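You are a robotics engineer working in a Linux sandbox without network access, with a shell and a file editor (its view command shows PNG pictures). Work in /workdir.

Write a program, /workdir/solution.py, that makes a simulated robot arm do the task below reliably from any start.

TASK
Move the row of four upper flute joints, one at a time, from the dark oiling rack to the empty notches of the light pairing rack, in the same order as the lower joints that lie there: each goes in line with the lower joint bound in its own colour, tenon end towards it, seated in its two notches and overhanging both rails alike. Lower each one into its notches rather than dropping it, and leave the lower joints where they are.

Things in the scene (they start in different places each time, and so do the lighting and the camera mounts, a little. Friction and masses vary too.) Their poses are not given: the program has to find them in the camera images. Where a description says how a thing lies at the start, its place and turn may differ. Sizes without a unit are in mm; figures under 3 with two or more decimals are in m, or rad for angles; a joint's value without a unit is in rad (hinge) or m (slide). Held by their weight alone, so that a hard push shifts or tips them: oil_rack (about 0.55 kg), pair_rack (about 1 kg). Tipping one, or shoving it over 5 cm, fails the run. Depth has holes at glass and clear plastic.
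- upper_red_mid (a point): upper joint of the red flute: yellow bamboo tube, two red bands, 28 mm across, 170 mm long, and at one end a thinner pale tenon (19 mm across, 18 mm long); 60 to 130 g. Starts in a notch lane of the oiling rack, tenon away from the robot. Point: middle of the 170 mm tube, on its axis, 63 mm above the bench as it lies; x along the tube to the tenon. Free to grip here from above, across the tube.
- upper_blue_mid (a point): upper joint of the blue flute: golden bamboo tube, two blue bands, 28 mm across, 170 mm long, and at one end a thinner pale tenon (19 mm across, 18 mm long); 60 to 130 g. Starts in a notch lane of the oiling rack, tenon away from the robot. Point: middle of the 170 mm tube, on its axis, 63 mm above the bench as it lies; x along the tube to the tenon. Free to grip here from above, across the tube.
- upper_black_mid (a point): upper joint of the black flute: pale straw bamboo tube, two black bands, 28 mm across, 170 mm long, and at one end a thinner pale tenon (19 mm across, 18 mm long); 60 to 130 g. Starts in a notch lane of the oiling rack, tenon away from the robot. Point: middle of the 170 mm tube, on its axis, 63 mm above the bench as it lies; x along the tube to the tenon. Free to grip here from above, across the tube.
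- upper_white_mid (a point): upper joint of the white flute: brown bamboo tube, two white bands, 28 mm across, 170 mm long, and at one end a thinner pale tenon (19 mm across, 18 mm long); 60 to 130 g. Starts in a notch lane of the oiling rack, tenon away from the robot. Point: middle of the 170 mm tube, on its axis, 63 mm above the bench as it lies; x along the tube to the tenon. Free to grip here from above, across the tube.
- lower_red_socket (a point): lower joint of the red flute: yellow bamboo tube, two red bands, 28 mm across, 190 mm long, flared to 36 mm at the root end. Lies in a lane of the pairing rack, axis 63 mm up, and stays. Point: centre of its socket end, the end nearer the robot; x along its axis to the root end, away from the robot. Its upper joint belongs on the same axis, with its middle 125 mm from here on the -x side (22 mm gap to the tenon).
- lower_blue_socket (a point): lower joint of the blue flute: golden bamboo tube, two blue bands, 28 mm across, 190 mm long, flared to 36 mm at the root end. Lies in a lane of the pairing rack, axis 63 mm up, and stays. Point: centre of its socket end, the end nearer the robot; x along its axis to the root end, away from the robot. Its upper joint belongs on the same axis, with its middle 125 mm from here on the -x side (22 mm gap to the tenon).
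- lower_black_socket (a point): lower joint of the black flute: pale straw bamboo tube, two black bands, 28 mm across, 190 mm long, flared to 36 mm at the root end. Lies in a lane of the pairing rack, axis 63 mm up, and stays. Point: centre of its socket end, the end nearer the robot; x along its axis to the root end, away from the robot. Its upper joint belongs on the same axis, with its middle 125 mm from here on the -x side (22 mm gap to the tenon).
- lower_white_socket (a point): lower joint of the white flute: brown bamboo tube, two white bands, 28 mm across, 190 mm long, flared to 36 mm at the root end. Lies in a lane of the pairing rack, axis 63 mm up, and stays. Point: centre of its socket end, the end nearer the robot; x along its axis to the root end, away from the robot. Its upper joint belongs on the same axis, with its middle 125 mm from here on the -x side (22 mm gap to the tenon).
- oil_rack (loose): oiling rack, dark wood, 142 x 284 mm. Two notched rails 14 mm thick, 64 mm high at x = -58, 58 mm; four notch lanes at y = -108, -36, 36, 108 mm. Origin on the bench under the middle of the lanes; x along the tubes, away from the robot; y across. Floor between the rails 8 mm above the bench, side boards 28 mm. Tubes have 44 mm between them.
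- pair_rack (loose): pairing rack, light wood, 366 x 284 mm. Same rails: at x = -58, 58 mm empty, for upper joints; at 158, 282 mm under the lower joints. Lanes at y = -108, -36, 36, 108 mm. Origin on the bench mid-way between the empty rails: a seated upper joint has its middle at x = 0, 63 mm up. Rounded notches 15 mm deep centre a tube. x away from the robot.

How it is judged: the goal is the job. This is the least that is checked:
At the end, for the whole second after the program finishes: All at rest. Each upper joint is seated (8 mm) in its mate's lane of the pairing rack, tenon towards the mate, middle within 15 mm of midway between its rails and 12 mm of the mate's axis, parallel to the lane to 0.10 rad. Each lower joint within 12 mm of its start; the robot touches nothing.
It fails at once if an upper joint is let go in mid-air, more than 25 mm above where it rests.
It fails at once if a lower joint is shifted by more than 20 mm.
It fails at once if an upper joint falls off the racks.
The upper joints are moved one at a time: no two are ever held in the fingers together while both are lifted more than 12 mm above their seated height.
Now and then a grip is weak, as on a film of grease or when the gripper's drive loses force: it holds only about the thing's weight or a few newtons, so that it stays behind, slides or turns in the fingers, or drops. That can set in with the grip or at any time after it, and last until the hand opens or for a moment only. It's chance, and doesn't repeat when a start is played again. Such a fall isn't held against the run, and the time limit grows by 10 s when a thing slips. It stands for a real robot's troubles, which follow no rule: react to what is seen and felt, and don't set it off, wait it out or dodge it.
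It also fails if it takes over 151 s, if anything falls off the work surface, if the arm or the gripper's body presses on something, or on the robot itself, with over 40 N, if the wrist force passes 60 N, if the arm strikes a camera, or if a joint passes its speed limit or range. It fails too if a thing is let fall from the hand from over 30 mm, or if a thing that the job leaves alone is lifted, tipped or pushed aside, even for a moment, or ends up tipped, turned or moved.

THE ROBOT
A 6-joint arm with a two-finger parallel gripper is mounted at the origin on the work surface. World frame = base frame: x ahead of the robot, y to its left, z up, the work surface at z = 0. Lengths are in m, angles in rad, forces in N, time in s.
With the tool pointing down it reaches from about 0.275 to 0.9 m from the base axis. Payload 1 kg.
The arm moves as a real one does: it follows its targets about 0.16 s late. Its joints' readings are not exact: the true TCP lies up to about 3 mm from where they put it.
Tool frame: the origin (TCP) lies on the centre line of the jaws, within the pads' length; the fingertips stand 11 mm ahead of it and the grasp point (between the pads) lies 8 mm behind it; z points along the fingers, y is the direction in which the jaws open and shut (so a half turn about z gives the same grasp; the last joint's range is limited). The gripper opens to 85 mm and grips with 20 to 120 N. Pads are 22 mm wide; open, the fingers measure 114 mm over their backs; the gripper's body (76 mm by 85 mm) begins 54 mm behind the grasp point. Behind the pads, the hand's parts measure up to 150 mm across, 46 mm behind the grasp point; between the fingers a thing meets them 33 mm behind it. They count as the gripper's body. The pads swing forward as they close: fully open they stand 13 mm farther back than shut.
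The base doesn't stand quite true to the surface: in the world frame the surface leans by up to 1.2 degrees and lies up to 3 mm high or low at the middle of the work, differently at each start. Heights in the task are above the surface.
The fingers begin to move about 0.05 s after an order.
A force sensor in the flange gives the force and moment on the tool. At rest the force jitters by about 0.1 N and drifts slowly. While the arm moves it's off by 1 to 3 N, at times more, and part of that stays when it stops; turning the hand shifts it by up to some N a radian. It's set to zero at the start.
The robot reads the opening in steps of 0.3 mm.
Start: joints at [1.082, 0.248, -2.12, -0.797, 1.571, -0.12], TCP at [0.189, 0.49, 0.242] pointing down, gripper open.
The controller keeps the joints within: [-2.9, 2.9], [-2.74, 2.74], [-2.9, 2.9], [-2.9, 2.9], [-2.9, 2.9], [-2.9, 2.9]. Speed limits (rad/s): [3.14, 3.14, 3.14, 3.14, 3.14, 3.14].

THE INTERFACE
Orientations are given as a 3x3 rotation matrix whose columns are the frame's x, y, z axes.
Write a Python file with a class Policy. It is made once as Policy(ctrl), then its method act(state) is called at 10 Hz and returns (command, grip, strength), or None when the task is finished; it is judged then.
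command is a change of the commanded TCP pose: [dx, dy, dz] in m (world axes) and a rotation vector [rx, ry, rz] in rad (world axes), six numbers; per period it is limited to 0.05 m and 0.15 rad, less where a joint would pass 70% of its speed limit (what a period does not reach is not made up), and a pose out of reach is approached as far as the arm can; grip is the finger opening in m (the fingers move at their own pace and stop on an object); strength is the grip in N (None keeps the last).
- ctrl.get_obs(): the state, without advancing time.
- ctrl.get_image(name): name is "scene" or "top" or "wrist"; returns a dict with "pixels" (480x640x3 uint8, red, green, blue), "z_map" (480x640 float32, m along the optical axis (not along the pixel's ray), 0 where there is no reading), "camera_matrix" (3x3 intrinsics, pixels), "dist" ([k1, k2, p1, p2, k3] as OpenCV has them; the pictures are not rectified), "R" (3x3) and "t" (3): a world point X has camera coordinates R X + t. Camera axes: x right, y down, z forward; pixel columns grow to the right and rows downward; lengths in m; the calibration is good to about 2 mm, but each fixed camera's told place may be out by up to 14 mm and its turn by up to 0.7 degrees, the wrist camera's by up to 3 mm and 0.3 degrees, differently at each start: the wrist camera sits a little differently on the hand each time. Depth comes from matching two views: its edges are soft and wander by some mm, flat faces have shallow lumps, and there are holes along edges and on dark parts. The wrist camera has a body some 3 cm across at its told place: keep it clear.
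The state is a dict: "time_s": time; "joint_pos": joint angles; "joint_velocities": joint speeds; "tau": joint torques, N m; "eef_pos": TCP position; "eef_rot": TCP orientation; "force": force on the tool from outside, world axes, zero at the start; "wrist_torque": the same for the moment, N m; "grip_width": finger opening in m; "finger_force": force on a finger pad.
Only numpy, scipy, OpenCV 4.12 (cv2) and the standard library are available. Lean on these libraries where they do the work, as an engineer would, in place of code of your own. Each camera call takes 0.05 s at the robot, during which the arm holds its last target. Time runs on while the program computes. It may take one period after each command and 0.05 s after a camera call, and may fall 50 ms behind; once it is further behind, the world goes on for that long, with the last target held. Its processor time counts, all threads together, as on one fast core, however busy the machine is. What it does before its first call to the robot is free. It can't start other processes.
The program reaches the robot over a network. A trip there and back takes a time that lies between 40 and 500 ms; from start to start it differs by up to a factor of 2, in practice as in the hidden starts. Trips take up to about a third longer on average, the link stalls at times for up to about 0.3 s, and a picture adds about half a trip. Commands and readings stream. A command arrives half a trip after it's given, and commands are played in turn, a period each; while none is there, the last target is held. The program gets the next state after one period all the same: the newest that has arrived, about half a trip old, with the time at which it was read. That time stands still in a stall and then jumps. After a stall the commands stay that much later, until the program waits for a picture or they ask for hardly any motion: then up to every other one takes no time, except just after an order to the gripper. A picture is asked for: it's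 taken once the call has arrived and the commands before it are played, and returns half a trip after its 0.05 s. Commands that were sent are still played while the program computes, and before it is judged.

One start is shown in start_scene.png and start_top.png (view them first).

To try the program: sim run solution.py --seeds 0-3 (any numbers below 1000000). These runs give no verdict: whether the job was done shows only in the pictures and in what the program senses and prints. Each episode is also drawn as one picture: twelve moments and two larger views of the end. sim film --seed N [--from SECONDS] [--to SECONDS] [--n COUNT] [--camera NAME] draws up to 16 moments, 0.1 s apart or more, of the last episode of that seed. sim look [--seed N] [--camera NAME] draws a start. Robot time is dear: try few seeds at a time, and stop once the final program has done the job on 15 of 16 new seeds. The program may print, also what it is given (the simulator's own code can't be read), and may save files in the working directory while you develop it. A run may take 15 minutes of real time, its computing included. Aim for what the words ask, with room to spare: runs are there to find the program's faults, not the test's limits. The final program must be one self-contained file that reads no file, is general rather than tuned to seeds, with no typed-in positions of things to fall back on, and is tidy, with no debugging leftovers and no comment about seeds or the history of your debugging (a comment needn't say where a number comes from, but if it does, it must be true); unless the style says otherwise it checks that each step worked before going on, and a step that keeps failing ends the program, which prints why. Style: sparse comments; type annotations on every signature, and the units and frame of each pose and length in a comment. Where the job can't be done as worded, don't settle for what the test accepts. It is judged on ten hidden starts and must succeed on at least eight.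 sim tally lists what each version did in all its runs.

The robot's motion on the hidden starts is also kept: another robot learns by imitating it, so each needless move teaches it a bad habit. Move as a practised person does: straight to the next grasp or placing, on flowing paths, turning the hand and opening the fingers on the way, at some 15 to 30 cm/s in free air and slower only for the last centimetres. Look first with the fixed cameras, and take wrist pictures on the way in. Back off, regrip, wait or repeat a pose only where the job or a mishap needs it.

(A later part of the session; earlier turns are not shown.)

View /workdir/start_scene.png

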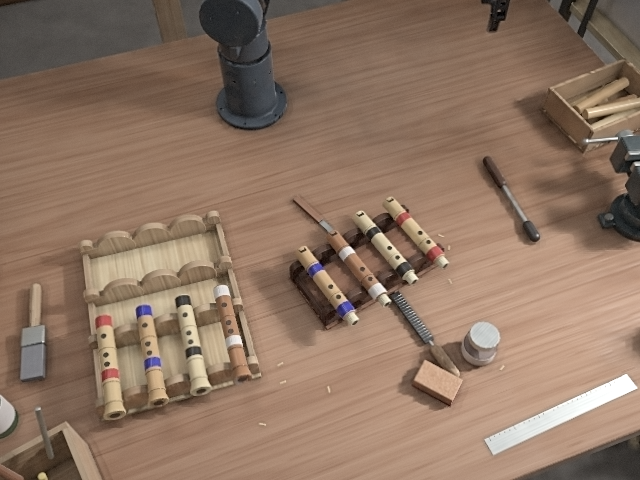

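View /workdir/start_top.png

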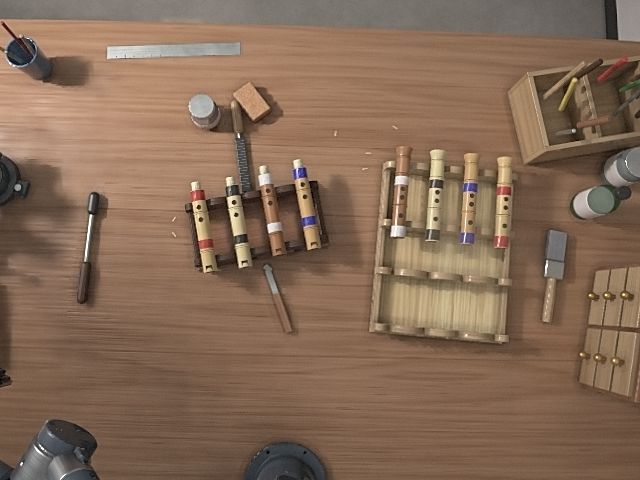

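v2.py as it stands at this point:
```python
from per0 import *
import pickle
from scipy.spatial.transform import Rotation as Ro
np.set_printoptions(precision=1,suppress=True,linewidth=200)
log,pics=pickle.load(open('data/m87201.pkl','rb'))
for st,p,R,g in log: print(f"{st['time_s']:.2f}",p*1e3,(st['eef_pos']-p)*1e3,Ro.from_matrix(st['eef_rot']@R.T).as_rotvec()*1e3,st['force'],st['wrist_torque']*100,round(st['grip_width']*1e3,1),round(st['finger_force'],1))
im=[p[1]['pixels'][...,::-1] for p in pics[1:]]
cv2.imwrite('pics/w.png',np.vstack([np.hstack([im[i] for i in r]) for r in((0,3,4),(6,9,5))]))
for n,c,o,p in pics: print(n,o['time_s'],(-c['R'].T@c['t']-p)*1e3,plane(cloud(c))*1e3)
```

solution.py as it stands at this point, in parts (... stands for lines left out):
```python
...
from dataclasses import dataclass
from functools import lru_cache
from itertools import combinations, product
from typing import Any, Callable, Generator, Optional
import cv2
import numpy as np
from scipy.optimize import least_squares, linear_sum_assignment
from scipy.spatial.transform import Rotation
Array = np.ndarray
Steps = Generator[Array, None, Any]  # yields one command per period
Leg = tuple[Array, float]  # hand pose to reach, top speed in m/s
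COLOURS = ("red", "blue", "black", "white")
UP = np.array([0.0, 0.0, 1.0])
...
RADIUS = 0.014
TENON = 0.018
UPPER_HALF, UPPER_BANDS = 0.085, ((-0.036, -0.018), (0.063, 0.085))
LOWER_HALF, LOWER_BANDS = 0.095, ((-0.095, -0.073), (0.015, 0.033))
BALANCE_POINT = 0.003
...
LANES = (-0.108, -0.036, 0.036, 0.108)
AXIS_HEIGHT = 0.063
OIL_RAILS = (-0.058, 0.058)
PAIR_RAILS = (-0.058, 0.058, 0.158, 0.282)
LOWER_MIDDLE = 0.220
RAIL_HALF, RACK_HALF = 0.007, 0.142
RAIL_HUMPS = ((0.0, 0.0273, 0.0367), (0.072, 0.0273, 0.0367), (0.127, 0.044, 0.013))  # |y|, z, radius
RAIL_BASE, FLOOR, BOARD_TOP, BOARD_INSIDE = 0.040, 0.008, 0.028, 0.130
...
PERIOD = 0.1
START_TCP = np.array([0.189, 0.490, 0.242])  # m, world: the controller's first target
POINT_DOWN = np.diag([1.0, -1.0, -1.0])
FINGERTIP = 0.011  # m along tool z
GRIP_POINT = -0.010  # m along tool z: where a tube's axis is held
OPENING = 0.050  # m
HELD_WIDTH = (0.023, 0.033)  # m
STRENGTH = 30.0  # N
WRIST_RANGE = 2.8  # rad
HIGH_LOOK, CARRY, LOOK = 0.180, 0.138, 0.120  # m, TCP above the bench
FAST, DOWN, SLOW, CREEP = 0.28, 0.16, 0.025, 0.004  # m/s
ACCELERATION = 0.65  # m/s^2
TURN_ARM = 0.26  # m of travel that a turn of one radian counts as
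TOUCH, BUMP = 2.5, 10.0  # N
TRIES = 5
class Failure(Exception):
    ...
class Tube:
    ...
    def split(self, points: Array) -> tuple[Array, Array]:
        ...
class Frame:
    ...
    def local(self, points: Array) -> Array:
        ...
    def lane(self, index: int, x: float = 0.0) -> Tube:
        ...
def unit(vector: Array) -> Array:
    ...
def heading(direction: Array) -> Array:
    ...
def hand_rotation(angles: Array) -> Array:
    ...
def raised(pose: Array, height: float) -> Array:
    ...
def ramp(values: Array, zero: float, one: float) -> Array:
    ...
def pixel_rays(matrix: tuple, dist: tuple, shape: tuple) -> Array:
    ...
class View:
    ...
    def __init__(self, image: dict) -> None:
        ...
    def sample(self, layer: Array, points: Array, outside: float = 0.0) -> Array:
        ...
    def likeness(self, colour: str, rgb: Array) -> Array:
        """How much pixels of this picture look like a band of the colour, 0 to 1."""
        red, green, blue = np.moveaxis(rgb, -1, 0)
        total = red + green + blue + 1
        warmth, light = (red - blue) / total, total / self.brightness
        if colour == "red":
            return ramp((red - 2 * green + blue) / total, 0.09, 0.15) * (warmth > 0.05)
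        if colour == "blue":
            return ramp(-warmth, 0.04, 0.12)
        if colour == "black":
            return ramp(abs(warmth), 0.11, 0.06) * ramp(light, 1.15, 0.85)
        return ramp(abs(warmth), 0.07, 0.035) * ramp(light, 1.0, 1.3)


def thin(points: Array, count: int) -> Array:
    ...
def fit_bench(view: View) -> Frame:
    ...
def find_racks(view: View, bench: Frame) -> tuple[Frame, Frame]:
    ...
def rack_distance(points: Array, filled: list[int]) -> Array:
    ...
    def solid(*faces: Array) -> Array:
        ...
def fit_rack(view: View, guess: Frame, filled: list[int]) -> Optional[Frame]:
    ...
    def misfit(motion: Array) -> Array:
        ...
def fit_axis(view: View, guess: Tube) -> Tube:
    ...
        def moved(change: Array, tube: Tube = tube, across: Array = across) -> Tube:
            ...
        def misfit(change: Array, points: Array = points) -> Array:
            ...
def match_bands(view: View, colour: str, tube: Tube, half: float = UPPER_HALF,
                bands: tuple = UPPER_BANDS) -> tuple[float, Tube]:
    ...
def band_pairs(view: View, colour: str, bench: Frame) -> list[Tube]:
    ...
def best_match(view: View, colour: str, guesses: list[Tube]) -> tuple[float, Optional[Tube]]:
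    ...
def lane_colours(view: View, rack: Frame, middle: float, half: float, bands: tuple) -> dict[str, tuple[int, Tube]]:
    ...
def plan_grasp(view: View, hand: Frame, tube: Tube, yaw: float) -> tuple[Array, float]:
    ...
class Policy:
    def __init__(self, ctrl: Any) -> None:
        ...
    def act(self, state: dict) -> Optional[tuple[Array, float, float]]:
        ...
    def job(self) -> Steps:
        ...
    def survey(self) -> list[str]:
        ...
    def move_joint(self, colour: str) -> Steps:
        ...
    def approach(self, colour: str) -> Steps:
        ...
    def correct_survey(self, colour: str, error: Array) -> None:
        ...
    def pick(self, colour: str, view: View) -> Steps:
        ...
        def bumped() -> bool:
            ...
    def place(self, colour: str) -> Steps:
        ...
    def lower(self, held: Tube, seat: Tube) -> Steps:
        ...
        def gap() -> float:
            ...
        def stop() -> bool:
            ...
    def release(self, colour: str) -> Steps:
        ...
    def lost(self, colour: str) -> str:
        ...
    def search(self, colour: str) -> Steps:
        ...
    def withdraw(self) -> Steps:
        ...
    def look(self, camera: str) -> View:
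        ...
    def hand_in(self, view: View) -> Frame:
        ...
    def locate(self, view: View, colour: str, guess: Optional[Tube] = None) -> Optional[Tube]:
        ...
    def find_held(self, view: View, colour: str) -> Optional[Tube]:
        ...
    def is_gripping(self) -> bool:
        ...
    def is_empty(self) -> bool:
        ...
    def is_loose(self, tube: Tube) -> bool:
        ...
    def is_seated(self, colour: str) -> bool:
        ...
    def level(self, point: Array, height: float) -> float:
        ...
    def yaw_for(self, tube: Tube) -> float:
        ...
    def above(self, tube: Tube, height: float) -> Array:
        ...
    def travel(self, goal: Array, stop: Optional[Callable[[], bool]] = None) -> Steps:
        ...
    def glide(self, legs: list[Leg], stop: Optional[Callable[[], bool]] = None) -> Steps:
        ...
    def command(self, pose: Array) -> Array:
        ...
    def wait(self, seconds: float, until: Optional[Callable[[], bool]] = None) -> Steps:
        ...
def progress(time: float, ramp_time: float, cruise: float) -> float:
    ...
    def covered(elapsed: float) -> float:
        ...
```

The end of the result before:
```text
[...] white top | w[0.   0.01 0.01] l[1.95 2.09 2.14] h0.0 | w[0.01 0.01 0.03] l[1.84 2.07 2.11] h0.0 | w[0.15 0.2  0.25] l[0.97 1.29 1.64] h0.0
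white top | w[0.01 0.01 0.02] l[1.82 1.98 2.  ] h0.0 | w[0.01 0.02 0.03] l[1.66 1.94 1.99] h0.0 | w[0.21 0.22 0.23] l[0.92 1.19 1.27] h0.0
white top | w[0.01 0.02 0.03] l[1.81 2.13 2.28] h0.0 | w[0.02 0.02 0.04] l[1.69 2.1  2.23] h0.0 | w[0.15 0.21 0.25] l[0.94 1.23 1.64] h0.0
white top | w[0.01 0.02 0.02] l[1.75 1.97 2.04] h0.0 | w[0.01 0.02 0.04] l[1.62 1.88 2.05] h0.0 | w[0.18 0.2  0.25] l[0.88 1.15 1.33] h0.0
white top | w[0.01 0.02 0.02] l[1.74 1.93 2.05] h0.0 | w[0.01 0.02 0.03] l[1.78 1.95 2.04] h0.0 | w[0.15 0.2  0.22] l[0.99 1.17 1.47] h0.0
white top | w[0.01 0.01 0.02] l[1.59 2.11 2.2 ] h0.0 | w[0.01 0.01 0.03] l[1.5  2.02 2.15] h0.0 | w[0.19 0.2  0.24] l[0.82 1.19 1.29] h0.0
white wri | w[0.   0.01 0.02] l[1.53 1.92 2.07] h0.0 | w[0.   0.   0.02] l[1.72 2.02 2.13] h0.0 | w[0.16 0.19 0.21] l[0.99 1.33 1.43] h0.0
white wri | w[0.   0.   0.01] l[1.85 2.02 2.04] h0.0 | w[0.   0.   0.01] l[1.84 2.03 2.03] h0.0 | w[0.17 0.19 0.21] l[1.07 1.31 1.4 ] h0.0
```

```bash
cd /workdir; sed -i 's/ramp(abs(warmth), 0.11, 0.06) \* ramp(light, 1.15, 0.85)/ramp(abs(warmth), 0.15, 0.09) * ramp(light, 1.25, 0.95)/; s/ramp(light, 1.0, 1.3)/ramp(light, 0.85, 1.15)/' solution.py; python3 t1.py | grep black | cut -c1-170
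cat > dbg.txt <<'E'

import pickle as _pk, time as _tm
_P=Policy
class _C:
    def __init__(s,c): s.c=c;s.pics=[]
    def get_obs(s): return s.c.get_obs()
    def get_image(s,n):
        i=s.c.get_image(n);s.pics.append((n,i,s.c.get_obs()));return i
def _t(p): return f"[{p.state['time_s']:.1f}]"
class Policy(_P):
    def __init__(s,c): super().__init__(_C(c));s.log=[];s.ev=[]
    def act(s,st):
        r=super().act(st);s.log.append((st,s.target.copy(),s.opening))
        if r is None or len(s.log)%50==0:
            k=int(abs(s.ctrl.pics[0][1]['t'][0])*1e7)%100000
            if r is None: print('id',k);_pk.dump((s.log,s.ctrl.pics),open(f'/workdir/data/r{k}.pkl','wb'))
            else: _pk.dump((s.log,[]),open(f'/workdir/data/l{k}.pkl','wb'))
        return r
    def lower(s,held,seat):
        f=s.state['force'].copy();r=yield from super().lower(held,seat)
        tz=(seat.mid-hand_rotation(s.target[3:])@held.mid)[2]
        print(_t(s),'held',(held.mid*1e3).round(1),(heading(POINT_DOWN@held.axis)*57.3).round(1),'cmd gap %.1f meas %.1f'%((s.target[2]-tz)*1e3,(s.state['eef_pos'][2]-tz)*1e3),'dF',(s.state['force']-f).round(1),end=' ');return r
    def release(s,c):
        r=yield from super().release(c);t=s.uppers[c];q=s.rack.lane(s.lanes[c])
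        print(c,'err',((t.mid-q.mid)@s.rack.rot*1e3).round(1),'q %.2f'%s.q,r);return r
    def locate(s,v,c,g=None):
        t=super().locate(v,c,g);s.q=match_bands(v,c,t)[0] if t else 0
        if s.mishap or s.q<.75: print(_t(s),'locate',c,'q %.2f'%s.q,t and (t.mid.round(3),(heading(t.axis)*57.3).round(0)))
        return t
E
cat > mk.sh <<'E'
cat solution.py dbg.txt $1 > dev.py
E
sh mk.sh; sim run dev.py --seeds 0-1
```

```text
  black 1 [223.   -37.1   61.24] 0.65 1 [ -7.   -37.72  61.58] [-0.02 -0.02  0.56  0.11] [0.27 0.57] [ 0.44  0.04 -0.11] [-0.02  0.29 -0.09  0.43 -0.02  0.13 -0.06  0.35 
  black 0 [ 222.   -106.95   61.23] 0.51 1 [ -8.   -35.75  61.87] [-0.05 -0.05  0.62  0.02] [-0.17 -0.58 -0.4  -0.63 -0.49 -1.    0.27  0.62 -0.27 -0.14 -0.6  -0.74 -0.68
  black 1 [224.99 -36.92  61.53] 0.51 2 [-2.   37.06 61.13] [-0.04 -0.04  0.46  0.15] [ 0.14  0.46 -0.31 -0.42 -0.45 -0.31 -0.28 -0.6 ] [-0.71 -0.07 -0.01] [-0.32 -0.45 -
  black 3 [220.   108.13  62.45] 0.58 3 [ 10.99 106.43  62.64] [-0.05 -0.05  0.62  0.05] [-0.7  -0.48  0.32  0.61] [-0.35 -0.04  0.06] [-0.28 -0.24  0.61  0.24 -0.41 -0.6
  black 0 [ 225.   -107.71   61.33] 0.65 3 [ -4.   107.61  61.13] [-0.02 -0.02  0.68  0.03] [ 0.15 -0.12 -0.37 -0.16 -0.52 -0.04  0.39  0.68  0.15  0.65] [ 0.05 -0.05  0.
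  black 0 [ 221.99 -108.68   61.89] 0.64 2 [-1.   36.13 62.18] [-0.02 -0.02  0.66  0.02] [-0.67 -0.16  0.39  0.67 -0.54 -0.26 -0.55 -0.97] [ 0.1  -0.12 -0.02] [-0.16 -0.1
1 black 0.008 0.81 (array([-11.77,  -0.83,  -1.37]), array([24.77, -0.51])) 0.79
2 black 0.009 0.81 (array([-11.77,  -0.83,  -1.13]), array([24.99, -0.29])) 0.83
3 black 0.01 0.76 (array([-10.69,  -0.79,  -1.18]), array([24.93, -0.53])) 0.0
4 black 0.01 0.78 (array([-10.67,  -0.83,  -1.16]), array([25.04, -0.49])) 0.0
1 black 0.013 0.86 (array([  7.05, -15.91,   6.4 ]), array([-11.88,   1.19])) 0.86
2 black 0.013 0.87 (array([  7.  , -16.03,   6.36]), array([-11.94,   1.29])) 0.86
3 black 0.011 0.88 (array([  7.04, -16.12,   6.5 ]), array([-11.55,   1.2 ])) 0.84
4 black 0.012 0.88 (array([  7.04, -16.1 ,   6.51]), array([-11.79,   1.05])) 0.87
seed 0: ran (35.79 s, 0.83 s of it while the program computed)
  peaks (forces smoothed over 0.04 s; joint_speed as a share of its limit): {'wrist_N': 7.82, 'joint_speed': 0.31}
  printed:
    [8.8] held [-4.   1.5 -9.3] [ 0.2 -0.1] cmd gap -1.2 meas 1.2 dF [-0.6 -2.2  2.6] white err [ 1.  -0.8 -0.1] q 0.95 
    [16.4] held [-4.   1.5 -9. ] [0.3 0. ] cmd gap -2.1 meas 0.0 dF [-1.  -0.4  4.4] blue err [ 1.  -0.3 -0. ] q 0.98 
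    [24.2] held [-4.   1.5 -8.9] [ 0.1 -0.2] cmd gap -2.5 meas -0.2 dF [ 0.  -0.8  3.6] [24.6] locate black q 0.61 (array([0.406, 0.213, 0.069]), array([ 3., -0.]))
    black err [ 2.  -0.3 -0.2] q 0.61 
    [33.2] held [-2.9  1.5 -6. ] [0.1 4.2] cmd gap -2.3 meas -0.1 dF [ 0.5 -0.9  2.8] red err [ 1.  -0.3 -0.2] q 0.98 
    done: all four upper joints were seen seated
    id 87201
seed 1: ran (33.45 s, 0.63 s of it while the program computed)
  peaks (forces smoothed over 0.04 s; joint_speed as a share of its limit): {'wrist_N': 7.66, 'joint_speed': 0.27}
  printed:
    [8.9] held [-3.  -1.4 -8.9] [ 0.4 -0.4] cmd gap -2.4 meas -0.1 dF [-1.7 -2.1  5.4] red err [ 1.  -0.4 -0.3] q 1.00 
    [16.1] held [-4.  -1.4 -8.7] [ 0.2 -0.2] cmd gap -2.0 meas 0.0 dF [-0.1 -2.1  2.6] white err [ 1.  -0.4 -0.3] q 0.99 
    [23.2] held [-4.  -1.6 -8.8] [ 0.1 -0.2] cmd gap -2.0 meas -0.1 dF [ 0.1 -0.6  2.8] black err [ 2.  -0.2 -0.1] q 0.90 
    [30.9] held [-4.  -1.5 -8.7] [ 0.1 -0.2] cmd gap -2.4 meas -0.1 dF [-0.3 -1.2  3.6] blue err [ 2.  -0.1 -0. ] q 0.97 
    done: all four upper joints were seen seated
    id 10194
seed 0 drawn, picture: /workdir/pics/film_10_0.png
seed 1 drawn, picture: /workdir/pics/film_10_1.png
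2 run
```

View /workdir/pics/film_10_0.png

```bash
cd /workdir; cat > lg.py <<'E'
import pickle,sys,numpy as np,cv2
np.set_printoptions(precision=1,suppress=True,linewidth=200)
log,pics=pickle.load(open(f'data/r{sys.argv[1]}.pkl','rb'));a,b=map(float,sys.argv[2:4])
for st,p,g in log:
    if a<=st['time_s']<=b: print(f"{st['time_s']:.2f}",p[:3]*1e3,(st['eef_pos']-p[:3])*1e3,st['force'],st['wrist_torque']*100,round(g*1e3),round(st['grip_width']*1e3,1),round(st['finger_force'],1))
im=[]
for n,i,o in pics:
    if a<=o['time_s']<=b:
        x=i['pixels'][...,::-1].copy();cv2.putText(x,f"{n} {o['time_s']:.1f}",(5,25),0,.8,(0,255,0),2);im.append(x)
im=im[:12]
while len(im)%3:im.append(im[0]*0)
cv2.imwrite('pics/w.png',np.vstack([np.hstack(im[k:k+3]) for k in range(0,len(im),3)]))
E
python3 lg.py 87201 18 36
```

View /workdir/pics/w.png

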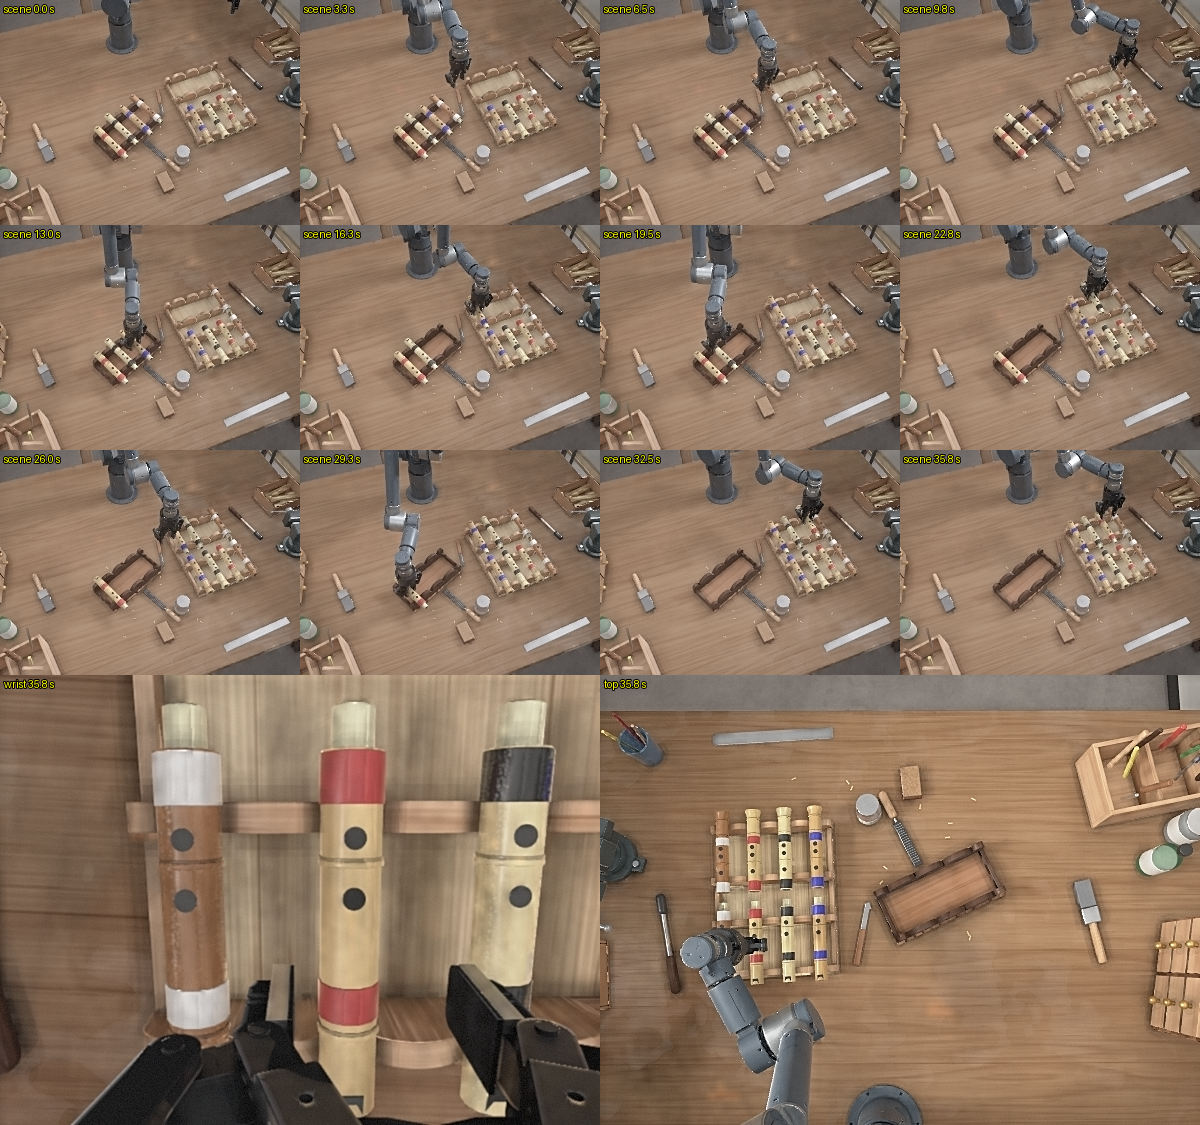

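```text
18.04 [495.9 -69.9 141.1] [-36.7  92.8   2.2] [ 6.5 -5.  -0.1] [-16.8 -23.7  -7.9] 50 50.0 0.0
18.14 [506.2 -95.9 140.8] [-36.7  93.2   2.1] [ 4.9 -5.3  0. ] [-17.5 -21.1  -5.6] 50 50.0 0.0
18.24 [ 516.4 -121.9  140.4] [-36.6  93.3   2. ] [ 4.8 -5.5 -1. ] [-15.6 -16.9  -4. ] 50 50.0 0.0
18.34 [ 525.7 -145.4  139.9] [-35.6  90.9   2. ] [ 5.6 -4.6  0.5] [-15.7 -20.4  -7.2] 50 50.0 0.0
18.44 [ 532.  -161.5  134.1] [-31.6  81.    7.2] [ 5.1 -3.4  0.1] [-14.8 -19.9  -6.3] 50 50.0 0.0
18.54 [ 534.7 -168.5  124.2] [-24.1  62.2  16.6] [ 5.2 -3.7  0.3] [-13.5 -19.9  -5.4] 50 50.0 0.0
18.64 [ 535.2 -169.5  121.7] [-14.9  39.2  18.4] [ 5.4 -3.7  0.3] [-18.1 -21.6  -6.2] 50 50.0 0.0
18.74 [ 535.5 -168.4  118.7] [-7.7 19.1 17.8] [ 5.8 -4.8  1.4] [-19.9 -21.4  -5.8] 50 50.0 0.0
19.23 [ 536.  -166.7  112.8] [-0.9 -2.3  9.2] [ 5.3 -2.6  0.1] [-10.4 -18.1  -5.1] 50 50.0 0.0
19.33 [ 536.  -166.6  103.3] [-0.6 -2.7 18.7] [ 4.8 -3.4 -0.4] [-14.6 -16.3  -4.1] 50 50.0 0.0
19.43 [ 536.1 -166.6   87.7] [-0.  -3.  32.5] [ 5.2 -3.1  0.1] [-12.1 -16.3  -5.3] 50 50.0 0.0
19.53 [ 536.1 -166.6   71.7] [ 1.2 -3.2 44.6] [ 5.7 -3.3  0.8] [ -9.6 -19.4  -5.5] 50 50.0 0.0
19.63 [ 536.2 -166.6   58.6] [ 1.4 -3.1 49.5] [ 5.1 -2.9  1. ] [-13.  -16.1  -3.4] 50 50.0 0.0
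19.73 [ 536.2 -166.5   54.3] [ 1.1 -2.5 40.3] [ 5.1 -3.1  0.5] [ -9.9 -17.9  -3.7] 50 50.0 0.0
19.82 [ 536.2 -166.5   54.2] [ 0.9 -2.4 26.2] [ 5.3 -3.8 -0.6] [-12.6 -19.1  -5.2] 50 50.0 0.0
19.93 [ 536.2 -166.5   54.2] [ 0.  -2.  10.6] [ 5.3 -3.5 -0.9] [-11.7 -18.3  -5.2] 50 50.0 0.0
20.03 [ 536.2 -166.5   54.2] [-0.4 -1.5  2.7] [ 5.4 -3.5 -0.6] [-12.3 -16.8  -4.3] 0 50.0 0.0
20.13 [ 536.2 -166.5   54.2] [ 0.2 -1.2  1. ] [ 5.5 -3.3  0.1] [-10.9 -18.7  -5.5] 0 50.0 0.0
20.23 [ 536.2 -166.5   54.2] [ 0.7 -1.   1.1] [ 5.5 -3.7 -0.2] [-13.3 -19.1  -5.6] 0 43.0 0.0
20.32 [ 536.2 -166.5   54.2] [ 0.8 -0.7  1.1] [ 5.6 -3.6 -0.1] [-12.1 -18.8  -4.7] 0 29.3 0.0
20.43 [ 536.2 -166.5   55.6] [ 0.9 -0.4 -0.4] [ 4.8 -3.4  1.4] [ 0.8 -1.5 -4. ] 0 27.2 29.5
20.53 [ 536.2 -166.5   64.4] [ 1.  -0.4 -9.1] [ 4.4 -3.   2.7] [ 4.9  6.8 -5.5] 0 27.2 29.6
20.63 [ 536.2 -166.5   82.5] [  1.   -0.4 -27.2] [ 4.9 -3.3  2.6] [-1.8 -2.7 -3.6] 0 27.2 29.6
20.73 [ 536.2 -166.5  105.7] [  0.8  -0.4 -50.4] [ 6.7 -3.8 -0.2] [-16.7 -34.4  -4.8] 0 27.2 29.5
20.83 [ 535.2 -163.7  125.8] [ -0.5  -2.3 -66.7] [ 5.4 -3.7 -2.6] [-12.6 -17.2  -5.3] 0 27.2 29.6
20.93 [ 531.6 -153.   137.2] [  3.8 -13.5 -63. ] [ 5.4 -4.4 -2.2] [-17.8 -20.1  -4.7] 0 27.2 29.6
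21.03 [ 524.9 -133.3  140.2] [ 10.5 -32.9 -45.9] [ 5.3 -3.7 -2. ] [-15.2 -18.6  -6.8] 0 27.2 29.6
21.13 [ 516.2 -107.7  140.6] [ 19.  -56.6 -25.5] [ 5.7 -3.8 -0.9] [-20.7 -17.8  -4.3] 0 27.2 29.6
21.23 [507.3 -81.2 140.9] [ 27.  -76.   -9.7] [ 7.  -5.7 -0.2] [-26.3 -21.4  -4.5] 0 27.2 29.6
21.33 [498.3 -54.7 141.3] [ 30.1 -86.4  -3.5] [ 6.9 -4.9 -0.1] [-22.1 -21.9  -5.1] 0 27.2 29.6
21.43 [489.3 -28.2 141.7] [ 30.5 -91.7  -3.3] [ 6.  -3.3 -2.1] [-13.8 -17.   -4.8] 0 27.2 29.6
21.53 [480.3  -1.6 142.1] [ 30.5 -90.9  -2.5] [ 4.9 -4.3 -0.9] [-17.9 -20.8  -5.1] 0 27.2 29.6
21.63 [471.3  24.9 142.5] [ 30.6 -91.1  -2.4] [ 6.2 -4.  -1.8] [-15.1 -19.5  -5.3] 0 27.2 29.6
21.73 [462.3  51.4 142.9] [ 30.8 -91.3  -2.2] [ 6.7 -3.9 -1. ] [-16.6 -21.5  -6.3] 0 27.2 29.6
21.83 [453.3  77.9 143.3] [ 30.8 -91.4  -2.1] [ 7.3 -4.5 -0.6] [-16.8 -20.3  -5.9] 0 27.2 29.6
21.93 [444.3 104.4 143.7] [ 30.9 -91.5  -2. ] [ 6.4 -5.   0.2] [-18.1 -19.   -5.6] 0 27.2 29.6
22.03 [435.3 130.9 144. ] [ 30.9 -91.6  -1.9] [ 5.9 -4.7 -0.5] [-17.1 -20.1  -5.7] 0 27.2 29.6
22.13 [426.3 157.4 144.4] [ 31.  -91.7  -1.8] [ 6.4 -6.  -1.4] [-20.9 -19.6  -6.6] 0 27.2 29.6
22.23 [417.7 182.7 144.8] [ 30.6 -90.5  -1.7] [ 5.5 -6.3 -0.1] [-20.7 -18.   -7. ] 0 27.2 29.6
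22.33 [411.3 201.6 142. ] [ 28.  -83.    1.5] [ 7.7 -5.4 -0.6] [-21.3 -22.8  -7.6] 0 27.2 29.6
22.43 [408.  211.4 132.2] [ 22.5 -66.4  11.8] [ 6.6 -5.5 -1.1] [-20.9 -20.1  -6.7] 0 27.2 29.6
22.53 [407.2 213.7 127.3] [ 14.2 -43.5  17. ] [ 6.5 -5.5 -0.9] [-16.  -21.1  -8.1] 0 27.2 29.6
22.63 [407.2 213.7 127.3] [  6.  -22.8  16. ] [ 5.6 -6.   0. ] [-11.5 -17.6  -7. ] 0 27.2 29.6
22.73 [407.5 214.  124.3] [ 1.  -9.7 12.7] [ 6.3 -5.4 -0.4] [-14.2 -20.   -7.7] 0 27.2 29.6
23.02 [408.2 214.7 116. ] [-1.2 -2.  12.2] [ 6.8 -7.  -0.5] [-23.4 -23.2  -7.6] 0 27.2 29.6
23.12 [408.3 214.8 107.6] [-0.9 -1.8 20.2] [ 6.7 -7.2 -0.6] [-23.6 -21.6  -7.7] 0 27.2 29.6
23.22 [408.3 214.8  92.8] [-0.2 -1.3 32.7] [ 6.5 -6.4  0.1] [-21.9 -20.2  -6. ] 0 27.2 29.6
23.32 [408.3 214.8  76.2] [ 0.3 -1.  42.6] [ 7.3 -6.6 -0.9] [-22.9 -24.2  -9. ] 0 27.2 29.6
23.42 [408.3 214.8  64.1] [ 1.2 -0.4 46.3] [ 7.  -6.3 -0.1] [-22.  -23.6  -8.3] 0 27.2 29.6
23.52 [408.3 214.8  60.2] [ 2.5  0.  38.4] [ 6.6 -6.3 -0.9] [-26.6 -19.8  -9.4] 0 27.2 29.6
23.62 [408.3 214.8  59.7] [ 3.4  0.3 24.7] [ 7.1 -6.6 -1.4] [-24.4 -24.1  -7.7] 0 27.2 29.6
23.72 [408.3 214.8  59.3] [ 2.5 -0.  11.3] [ 6.8 -6.6 -1.5] [-23.4 -24.5 -10. ] 0 27.2 29.6
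23.82 [408.3 214.8  58.9] [ 2.1 -0.1  4.3] [ 7.6 -6.5 -1.9] [-20.  -24.   -8.8] 0 27.2 29.6
23.92 [408.3 214.8  58.5] [ 1.7 -0.   2.5] [ 6.9 -6.4 -1.5] [-20.3 -22.8  -8.2] 0 27.2 29.6
24.02 [408.3 214.8  58.1] [ 1.5 -0.1  2.4] [ 6.9 -6.4 -1.6] [-23.6 -24.1  -7.9] 0 27.2 29.6
24.12 [408.3 214.8  57.7] [ 1.3 -0.2  2.4] [ 7.3 -6.5 -0.8] [-23.3 -26.4  -7.9] 0 27.2 29.6
24.22 [408.3 214.8  57.7] [ 1.4 -0.2  2.3] [ 6.6 -7.5  2.4] [-39.2 -11.2  -7.4] 50 27.2 29.7
24.32 [408.3 214.8  57.7] [ 1.4 -0.2  2.2] [ 4.8 -8.6  6.9] [-57.   19.4  -9.2] 50 27.2 30.1
24.41 [408.3 214.8  59.1] [ 1.   0.1 -0.2] [ 7.2 -6.4  0.3] [-19.6 -27.5  -8.6] 50 33.1 0.0
24.70 [408.3 214.8  67.7] [ 0.3 -0.1 -9.7] [ 6.4 -6.1 -0.2] [-20.5 -21.2  -8. ] 50 50.0 0.0
24.80 [408.3 214.8  85.9] [  0.3  -0.1 -27.8] [ 6.6 -5.6  0.1] [-20.5 -22.   -7.4] 50 50.0 0.0
24.90 [408.3 214.8 109.3] [  0.1  -0.2 -51. ] [ 6.9 -6.3 -0.8] [-19.5 -25.   -7.5] 50 50.0 0.0
25.00 [409.3 212.3 129.9] [ -1.7   2.  -66. ] [ 6.7 -6.9 -1.9] [-24.3 -25.9  -8. ] 50 50.0 0.0
25.10 [413.3 202.2 141.8] [ -5.4  12.2 -63.5] [ 6.8 -6.2 -1.4] [-21.8 -25.4  -7. ] 50 50.0 0.0
25.20 [420.7 183.2 144.7] [-13.8  31.  -46.7] [ 6.6 -6.8  0.3] [-20.6 -20.9  -6.2] 50 50.0 0.0
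25.30 [430.5 158.2 144.4] [-23.5  55.3 -25.7] [ 5.7 -5.5  0.4] [-14.1 -17.8  -8. ] 50 50.0 0.0
25.40 [440.8 132.1 144. ] [-30.6  74.5  -9.8] [ 6.  -5.2  0.8] [-14.5 -19.3  -8.8] 50 50.0 0.0
25.50 [451.  106.  143.7] [-35.2  85.7  -2.3] [ 6.5 -5.2  0. ] [-15.2 -17.   -8.1] 50 50.0 0.0
25.60 [461.2  80.  143.3] [-37.1  90.4  -0.2] [ 7.3 -6.6 -0.5] [-18.1 -24.6  -8. ] 50 50.0 0.0
25.70 [471.4  53.9 142.9] [-38.   91.9   0.1] [ 5.7 -6.4  0.2] [-21.8 -21.2  -7.3] 50 50.0 0.0
25.80 [481.6  27.8 142.5] [-37.3  92.7   1.9] [ 6.  -5.9 -0.6] [-20.4 -22.1  -7. ] 50 50.0 0.0
25.90 [491.8   1.8 142.1] [-37.2  92.9   2.2] [ 6.8 -5.5 -1. ] [-20.9 -24.7  -7. ] 50 50.0 0.0
26.00 [502.1 -24.3 141.7] [-37.1  93.1   2.1] [ 6.2 -5.3 -0. ] [-18.  -21.9  -7.8] 50 50.0 0.0
26.10 [512.3 -50.4 141.3] [-37.   93.3   2.1] [ 6.7 -5.4  1.2] [-17.8 -22.8  -6.9] 50 50.0 0.0
26.20 [522.5 -76.4 141. ] [-37.   93.5   2. ] [ 5.8 -5.9 -1.5] [-19.4 -20.5  -6.7] 50 50.0 0.0
26.30 [ 532.7 -102.5  140.6] [-36.9  93.7   1.9] [ 6.6 -4.6 -0.8] [-17.7 -22.2  -6.6] 50 50.0 0.0
26.40 [ 542.9 -128.6  140.2] [-36.8  93.9   1.7] [ 6.6 -5.7 -0.1] [-16.6 -20.1  -5.1] 50 50.0 0.0
26.50 [ 553.2 -154.6  139.8] [-36.7  94.1   1.6] [ 5.7 -4.   0.4] [-14.7 -19.2  -4.7] 50 50.0 0.0
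26.60 [ 563.3 -180.6  139.4] [-36.6  94.1   1.4] [ 5.5 -4.1  0.3] [-16.2 -20.3  -5. ] 50 50.0 0.0
26.70 [ 572.2 -203.2  138.7] [-35.1  90.7   1.6] [ 5.5 -3.5 -0.4] [-12.9 -17.9  -6.6] 50 50.0 0.0
26.80 [ 577.9 -217.7  131.5] [-30.6  79.3   8.1] [ 5.1 -4.1  0.3] [-14.  -19.6  -6.5] 50 50.0 0.0
26.90 [ 580.1 -223.5  122.3] [-22.6  59.3  16.7] [ 5.5 -4.1 -0.5] [-15.  -22.1  -6. ] 50 50.0 0.0
26.92 [ 580.4 -224.1  120.8] [-21.3  55.8  18.2] [ 5.7 -3.8 -0.7] [-17.9 -18.8  -5.3] 50 50.0 0.0
26.92 [ 581.3 -224.2  117.7] [-22.1  56.   21.3] [ 5.7 -3.8 -0.7] [-17.9 -18.8  -5.3] 50 50.0 0.0
27.57 [ 582.4 -224.5  111.9] [-2.6  1.3  8.9] [ 5.6 -3.6  0.3] [-14.3 -18.3  -5.2] 50 50.0 0.0
27.67 [ 582.5 -224.4  102.1] [-1.9  0.6 18.7] [ 5.1 -3.4  0. ] [-12.2 -18.9  -5.3] 50 50.0 0.0
27.77 [ 582.6 -224.4   86.5] [-1.1 -0.1 32.5] [ 5.2 -3.5  0.5] [-13.  -16.1  -5.5] 50 50.0 0.0
27.87 [ 582.6 -224.4   70.5] [-0.3 -0.6 43.3] [ 5.5 -3.8  0.5] [-11.3 -19.3  -6. ] 50 50.0 0.0
27.97 [ 582.7 -224.4   57.5] [ 0.3 -0.8 47.9] [ 4.9 -4.   0.2] [-11.1 -13.3  -4.2] 50 50.0 0.0
28.07 [ 582.7 -224.3   53.5] [ 1.3 -1.2 40. ] [ 6.  -3.5  1.1] [-11.2 -20.3  -5.8] 50 50.0 0.0
28.17 [ 582.7 -224.3   53.4] [ 1.1 -1.  24.4] [ 5.9 -2.7 -0.4] [-10.8 -18.2  -5.3] 50 50.0 0.0
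28.27 [ 582.7 -224.3   53.4] [ 0.2 -0.6 10.1] [ 4.7 -3.6 -1. ] [-13.1 -18.3  -4.9] 50 50.0 0.0
28.37 [ 582.7 -224.3   53.4] [-0.2 -0.3  2.5] [ 5.4 -3.3 -0.1] [-12.3 -18.7  -4.3] 0 50.0 0.0
28.42 [ 582.7 -224.3   53.4] [ 0.  -0.4  1.4] [ 5.1 -3.3  0. ] [-12.6 -18.4  -5.1] 0 50.0 0.0
28.42 [ 582.7 -224.3   53.4] [ 0.  -0.4  1.4] [ 5.1 -3.3  0. ] [-12.6 -18.4  -5.1] 0 50.0 0.0
28.42 [ 582.7 -224.3   53.4] [ 0.  -0.4  1.4] [ 5.1 -3.3  0. ] [-12.6 -18.4  -5.1] 0 50.0 0.0
28.77 [ 582.7 -224.3   54.8] [ 0.8 -0.5 -0.3] [ 5.3 -2.5  0.7] [  4.  -11.6  -6.3] 0 27.2 29.5
28.87 [ 582.7 -224.3   63.6] [ 0.8 -0.5 -9. ] [ 4.1 -1.7  3. ] [10.  10.1 -5.4] 0 27.2 29.5
28.97 [ 582.7 -224.3   81.8] [  0.9  -0.5 -27.2] [ 3.7 -1.7  4. ] [17.6 20.6 -6.6] 0 27.2 29.6
29.07 [ 582.7 -224.3  104.9] [  1.   -0.5 -50.3] [ 3.5 -2.   4.5] [15.8 19.4 -3.9] 0 27.2 29.7
29.17 [ 581.7 -221.4  125. ] [  1.9  -3.4 -70.5] [ 3.5 -2.   4.4] [15.  19.1 -3.8] 0 27.2 29.7
29.27 [ 578.  -210.8  136.3] [  5.1 -14.1 -81.5] [ 6.5 -4.3 -1.3] [-24.4 -30.1  -7.2] 0 27.2 29.5
29.37 [ 571.  -191.1  139.2] [ 10.4 -32.8 -77.7] [ 5.3 -3.4 -2.7] [ -9.6 -15.9  -5.6] 0 27.2 29.6
29.47 [ 562.1 -165.6  139.6] [ 20.7 -59.2 -59.6] [ 6.1 -3.4 -1.2] [-15.9 -22.1  -3.7] 0 27.2 29.6
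29.57 [ 552.8 -139.2  140. ] [ 29.8 -85.2 -38.9] [ 5.6 -3.3 -0.8] [-10.7 -18.6  -3.8] 0 27.2 29.6
29.67 [ 543.5 -112.8  140.4] [  38.6 -110.5  -18.8] [ 6.  -4.6 -0.9] [-22.5 -21.8  -4.9] 0 27.7 7.8
29.77 [534.2 -86.4 140.8] [  44.5 -126.8   -6.7] [ 5.8 -4.   0. ] [-20.5 -19.9  -5.6] 0 26.9 31.5
29.87 [524.9 -60.  141.2] [  46.1 -134.3   -3.5] [ 5.5 -4.4 -1. ] [-19.2 -19.2  -3.7] 0 26.9 31.5
29.97 [515.6 -33.6 141.6] [  46.6 -136.6   -3. ] [ 6.5 -3.6 -1.4] [-16.9 -18.8  -6.2] 0 26.9 31.5
30.06 [506.3  -7.2 141.9] [  48.1 -139.4   -2.5] [ 5.5 -4.5 -0.7] [-16.4 -18.4  -5.5] 0 26.9 31.5
30.15 [497.   19.2 142.3] [  49.1 -141.8   -2.4] [ 4.9 -4.6 -1. ] [-15.6 -18.8  -6.1] 0 26.9 31.5
30.15 [487.8  45.7 142.7] [  58.4 -168.2   -2.7] [ 4.9 -4.6 -1. ] [-15.6 -18.8  -6.1] 0 26.9 31.5
30.37 [478.5  72.1 143.1] [  48.1 -137.4   -1.9] [ 6.5 -4.6 -1.6] [-16.8 -20.8  -6.1] 0 26.9 31.5
30.47 [469.2  98.5 143.5] [  48.3 -137.4   -1.8] [ 6.7 -5.1 -1.2] [-17.8 -22.5  -6.1] 0 26.9 31.5
30.57 [459.9 124.9 143.9] [  48.4 -137.4   -1.7] [ 6.3 -6.  -0.8] [-18.2 -21.1  -5.6] 0 26.9 31.5
30.67 [450.6 151.3 144.3] [  48.6 -137.3   -1.6] [ 6.1 -5.2 -0.5] [-16.8 -22.2  -6.9] 0 26.9 31.5
30.77 [441.3 177.7 144.7] [  48.8 -137.3   -1.5] [ 5.8 -4.5 -1.3] [-18.8 -21.4  -5.5] 0 26.9 31.5
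30.87 [432.  204.1 145. ] [  49.  -137.3   -1.4] [ 5.9 -5.4 -0.6] [-20.  -19.9  -6.9] 0 26.9 31.5
30.97 [422.7 230.5 145.4] [  49.1 -137.3   -1.4] [ 6.3 -5.7 -0.7] [-18.3 -21.5  -7.6] 0 26.9 31.5
31.07 [414.  255.5 145.8] [  48.7 -135.9   -1.3] [ 6.  -6.1 -0.9] [-20.7 -20.5  -6.4] 0 26.9 31.5
31.17 [407.5 273.9 142.6] [  46.1 -127.8    2.3] [ 6.9 -5.7 -1.7] [-19.8 -22.8  -7.3] 0 26.9 31.5
31.27 [404.2 283.2 132.7] [  40.2 -110.7   12.8] [ 7.5 -5.2 -1.8] [-21.5 -25.   -8.2] 0 26.9 31.5
31.37 [403.5 285.2 128.3] [ 30.5 -86.6  17.3] [ 5.7 -6.6 -1.6] [-22.  -17.3  -8.3] 0 26.9 31.5
31.47 [403.5 285.2 128.2] [ 22.1 -60.4  19.4] [ 6.1 -5.8 -0.5] [-20.8 -22.3  -7.9] 0 26.9 31.5
31.57 [403.6 285.4 126.9] [ 14.1 -36.4  21.2] [ 7.  -6.1 -0.1] [-18.8 -23.   -8.5] 0 26.9 31.5
32.02 [403.8 286.1 122. ] [ 0.3 -2.3  7.3] [ 7.2 -6.4 -0.5] [-20.6 -23.4  -8.7] 0 26.9 31.5
32.12 [403.9 286.5 115. ] [ 0.4 -2.2 14.2] [ 6.7 -7.  -0.9] [-26.  -21.3  -8.4] 0 26.9 31.5
32.22 [403.9 286.6 101.9] [ 2.8 -0.6 27.7] [ 7.4 -6.5 -0.2] [-21.7 -26.3  -8. ] 0 26.9 31.6
32.32 [403.9 286.6  85.8] [ 3.   0.2 40.1] [ 6.9 -7.  -0.8] [-21.8 -16.8  -8.1] 0 26.9 31.6
32.42 [403.9 286.6  70.9] [ 2.6  0.7 48.2] [ 6.6 -6.7  0.6] [-22.6 -16.3  -9.6] 0 26.9 31.6
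32.52 [403.9 286.6  64.9] [ 2.9  1.  43.7] [ 6.7 -6.9  0.5] [-25.  -14.8 -10.2] 0 26.9 31.6
32.62 [403.9 286.6  63.7] [ 3.1  1.1 30.7] [ 6.9 -7.   0.6] [-23.2 -15.1  -9.8] 0 26.9 31.6
32.72 [403.9 286.6  63.3] [ 2.6  0.7 16.1] [ 7.6 -6.3 -0.1] [-20.2 -18.1  -8.9] 0 26.9 31.6
32.81 [403.9 286.6  62.9] [1.7 0.3 7.1] [ 6.9 -6.5 -0.7] [-21.3 -13.7 -10.6] 0 26.9 31.6
32.92 [403.9 286.6  62.5] [1.8 0.3 3.5] [ 6.7 -6.7 -0.2] [-23.1 -15.3  -8.8] 0 26.9 31.6
33.02 [403.9 286.6  62.1] [1.8 0.5 3. ] [ 6.8 -6.4  0.3] [-20.5 -16.7  -9.9] 0 26.9 31.6
33.12 [403.9 286.6  61.7] [1.3 0.3 2.7] [ 7.1 -6.3  0.5] [-22.8 -16.3 -12.1] 0 26.9 31.6
33.22 [403.9 286.6  61.7] [ 1.3 -0.1  2.2] [ 7.4 -7.3  1.5] [-36.9 -21.3 -12.8] 50 26.9 31.7
33.32 [403.9 286.6  61.7] [ 1.4 -0.2  2. ] [ 6.4 -8.5  4.7] [-53.4  -5.6  -6.5] 50 26.9 32.0
33.42 [403.9 286.6  63.1] [ 0.8 -0.1 -0.5] [ 7.4 -7.3  0.8] [-26.3 -22.9 -11.6] 50 34.2 0.0
33.70 [403.9 286.6  72. ] [  0.3  -0.3 -10.1] [ 7.2 -6.5  0.4] [-22.1 -17.8  -9. ] 50 50.0 0.0
33.80 [403.9 286.6  90.3] [  0.4  -0.2 -28.3] [ 7.2 -6.5  0.4] [-21.5 -18.7  -9.8] 50 50.0 0.0
33.90 [403.9 286.6 112.7] [ -0.1  -0.6 -50.4] [ 7.4 -7.2  0.1] [-24.  -18.8 -10. ] 50 50.0 0.0
34.00 [403.9 286.6 131.1] [ -0.6  -0.8 -62.1] [ 7.5 -7.  -0.2] [-23.2 -19.2  -8.8] 50 50.0 0.0
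34.10 [403.9 286.6 140.1] [  0.   -0.4 -56.4] [ 7.  -6.7  0.7] [-20.9 -18.   -9.6] 50 50.0 0.0
34.20 [403.9 286.6 141.7] [  0.1  -0.3 -39. ] [ 7.2 -6.7 -0.2] [-21.7 -18.3  -8.8] 50 50.0 0.0
34.30 [403.9 286.6 141.7] [ -1.1  -1.  -20.7] [ 6.3 -6.7  0.5] [-23.7 -15.3  -8.5] 50 50.0 0.0
34.40 [403.9 286.6 141.7] [-0.9 -1.  -7.7] [ 6.9 -7.   1. ] [-24.5 -18.2  -9.1] 50 50.0 0.0
```

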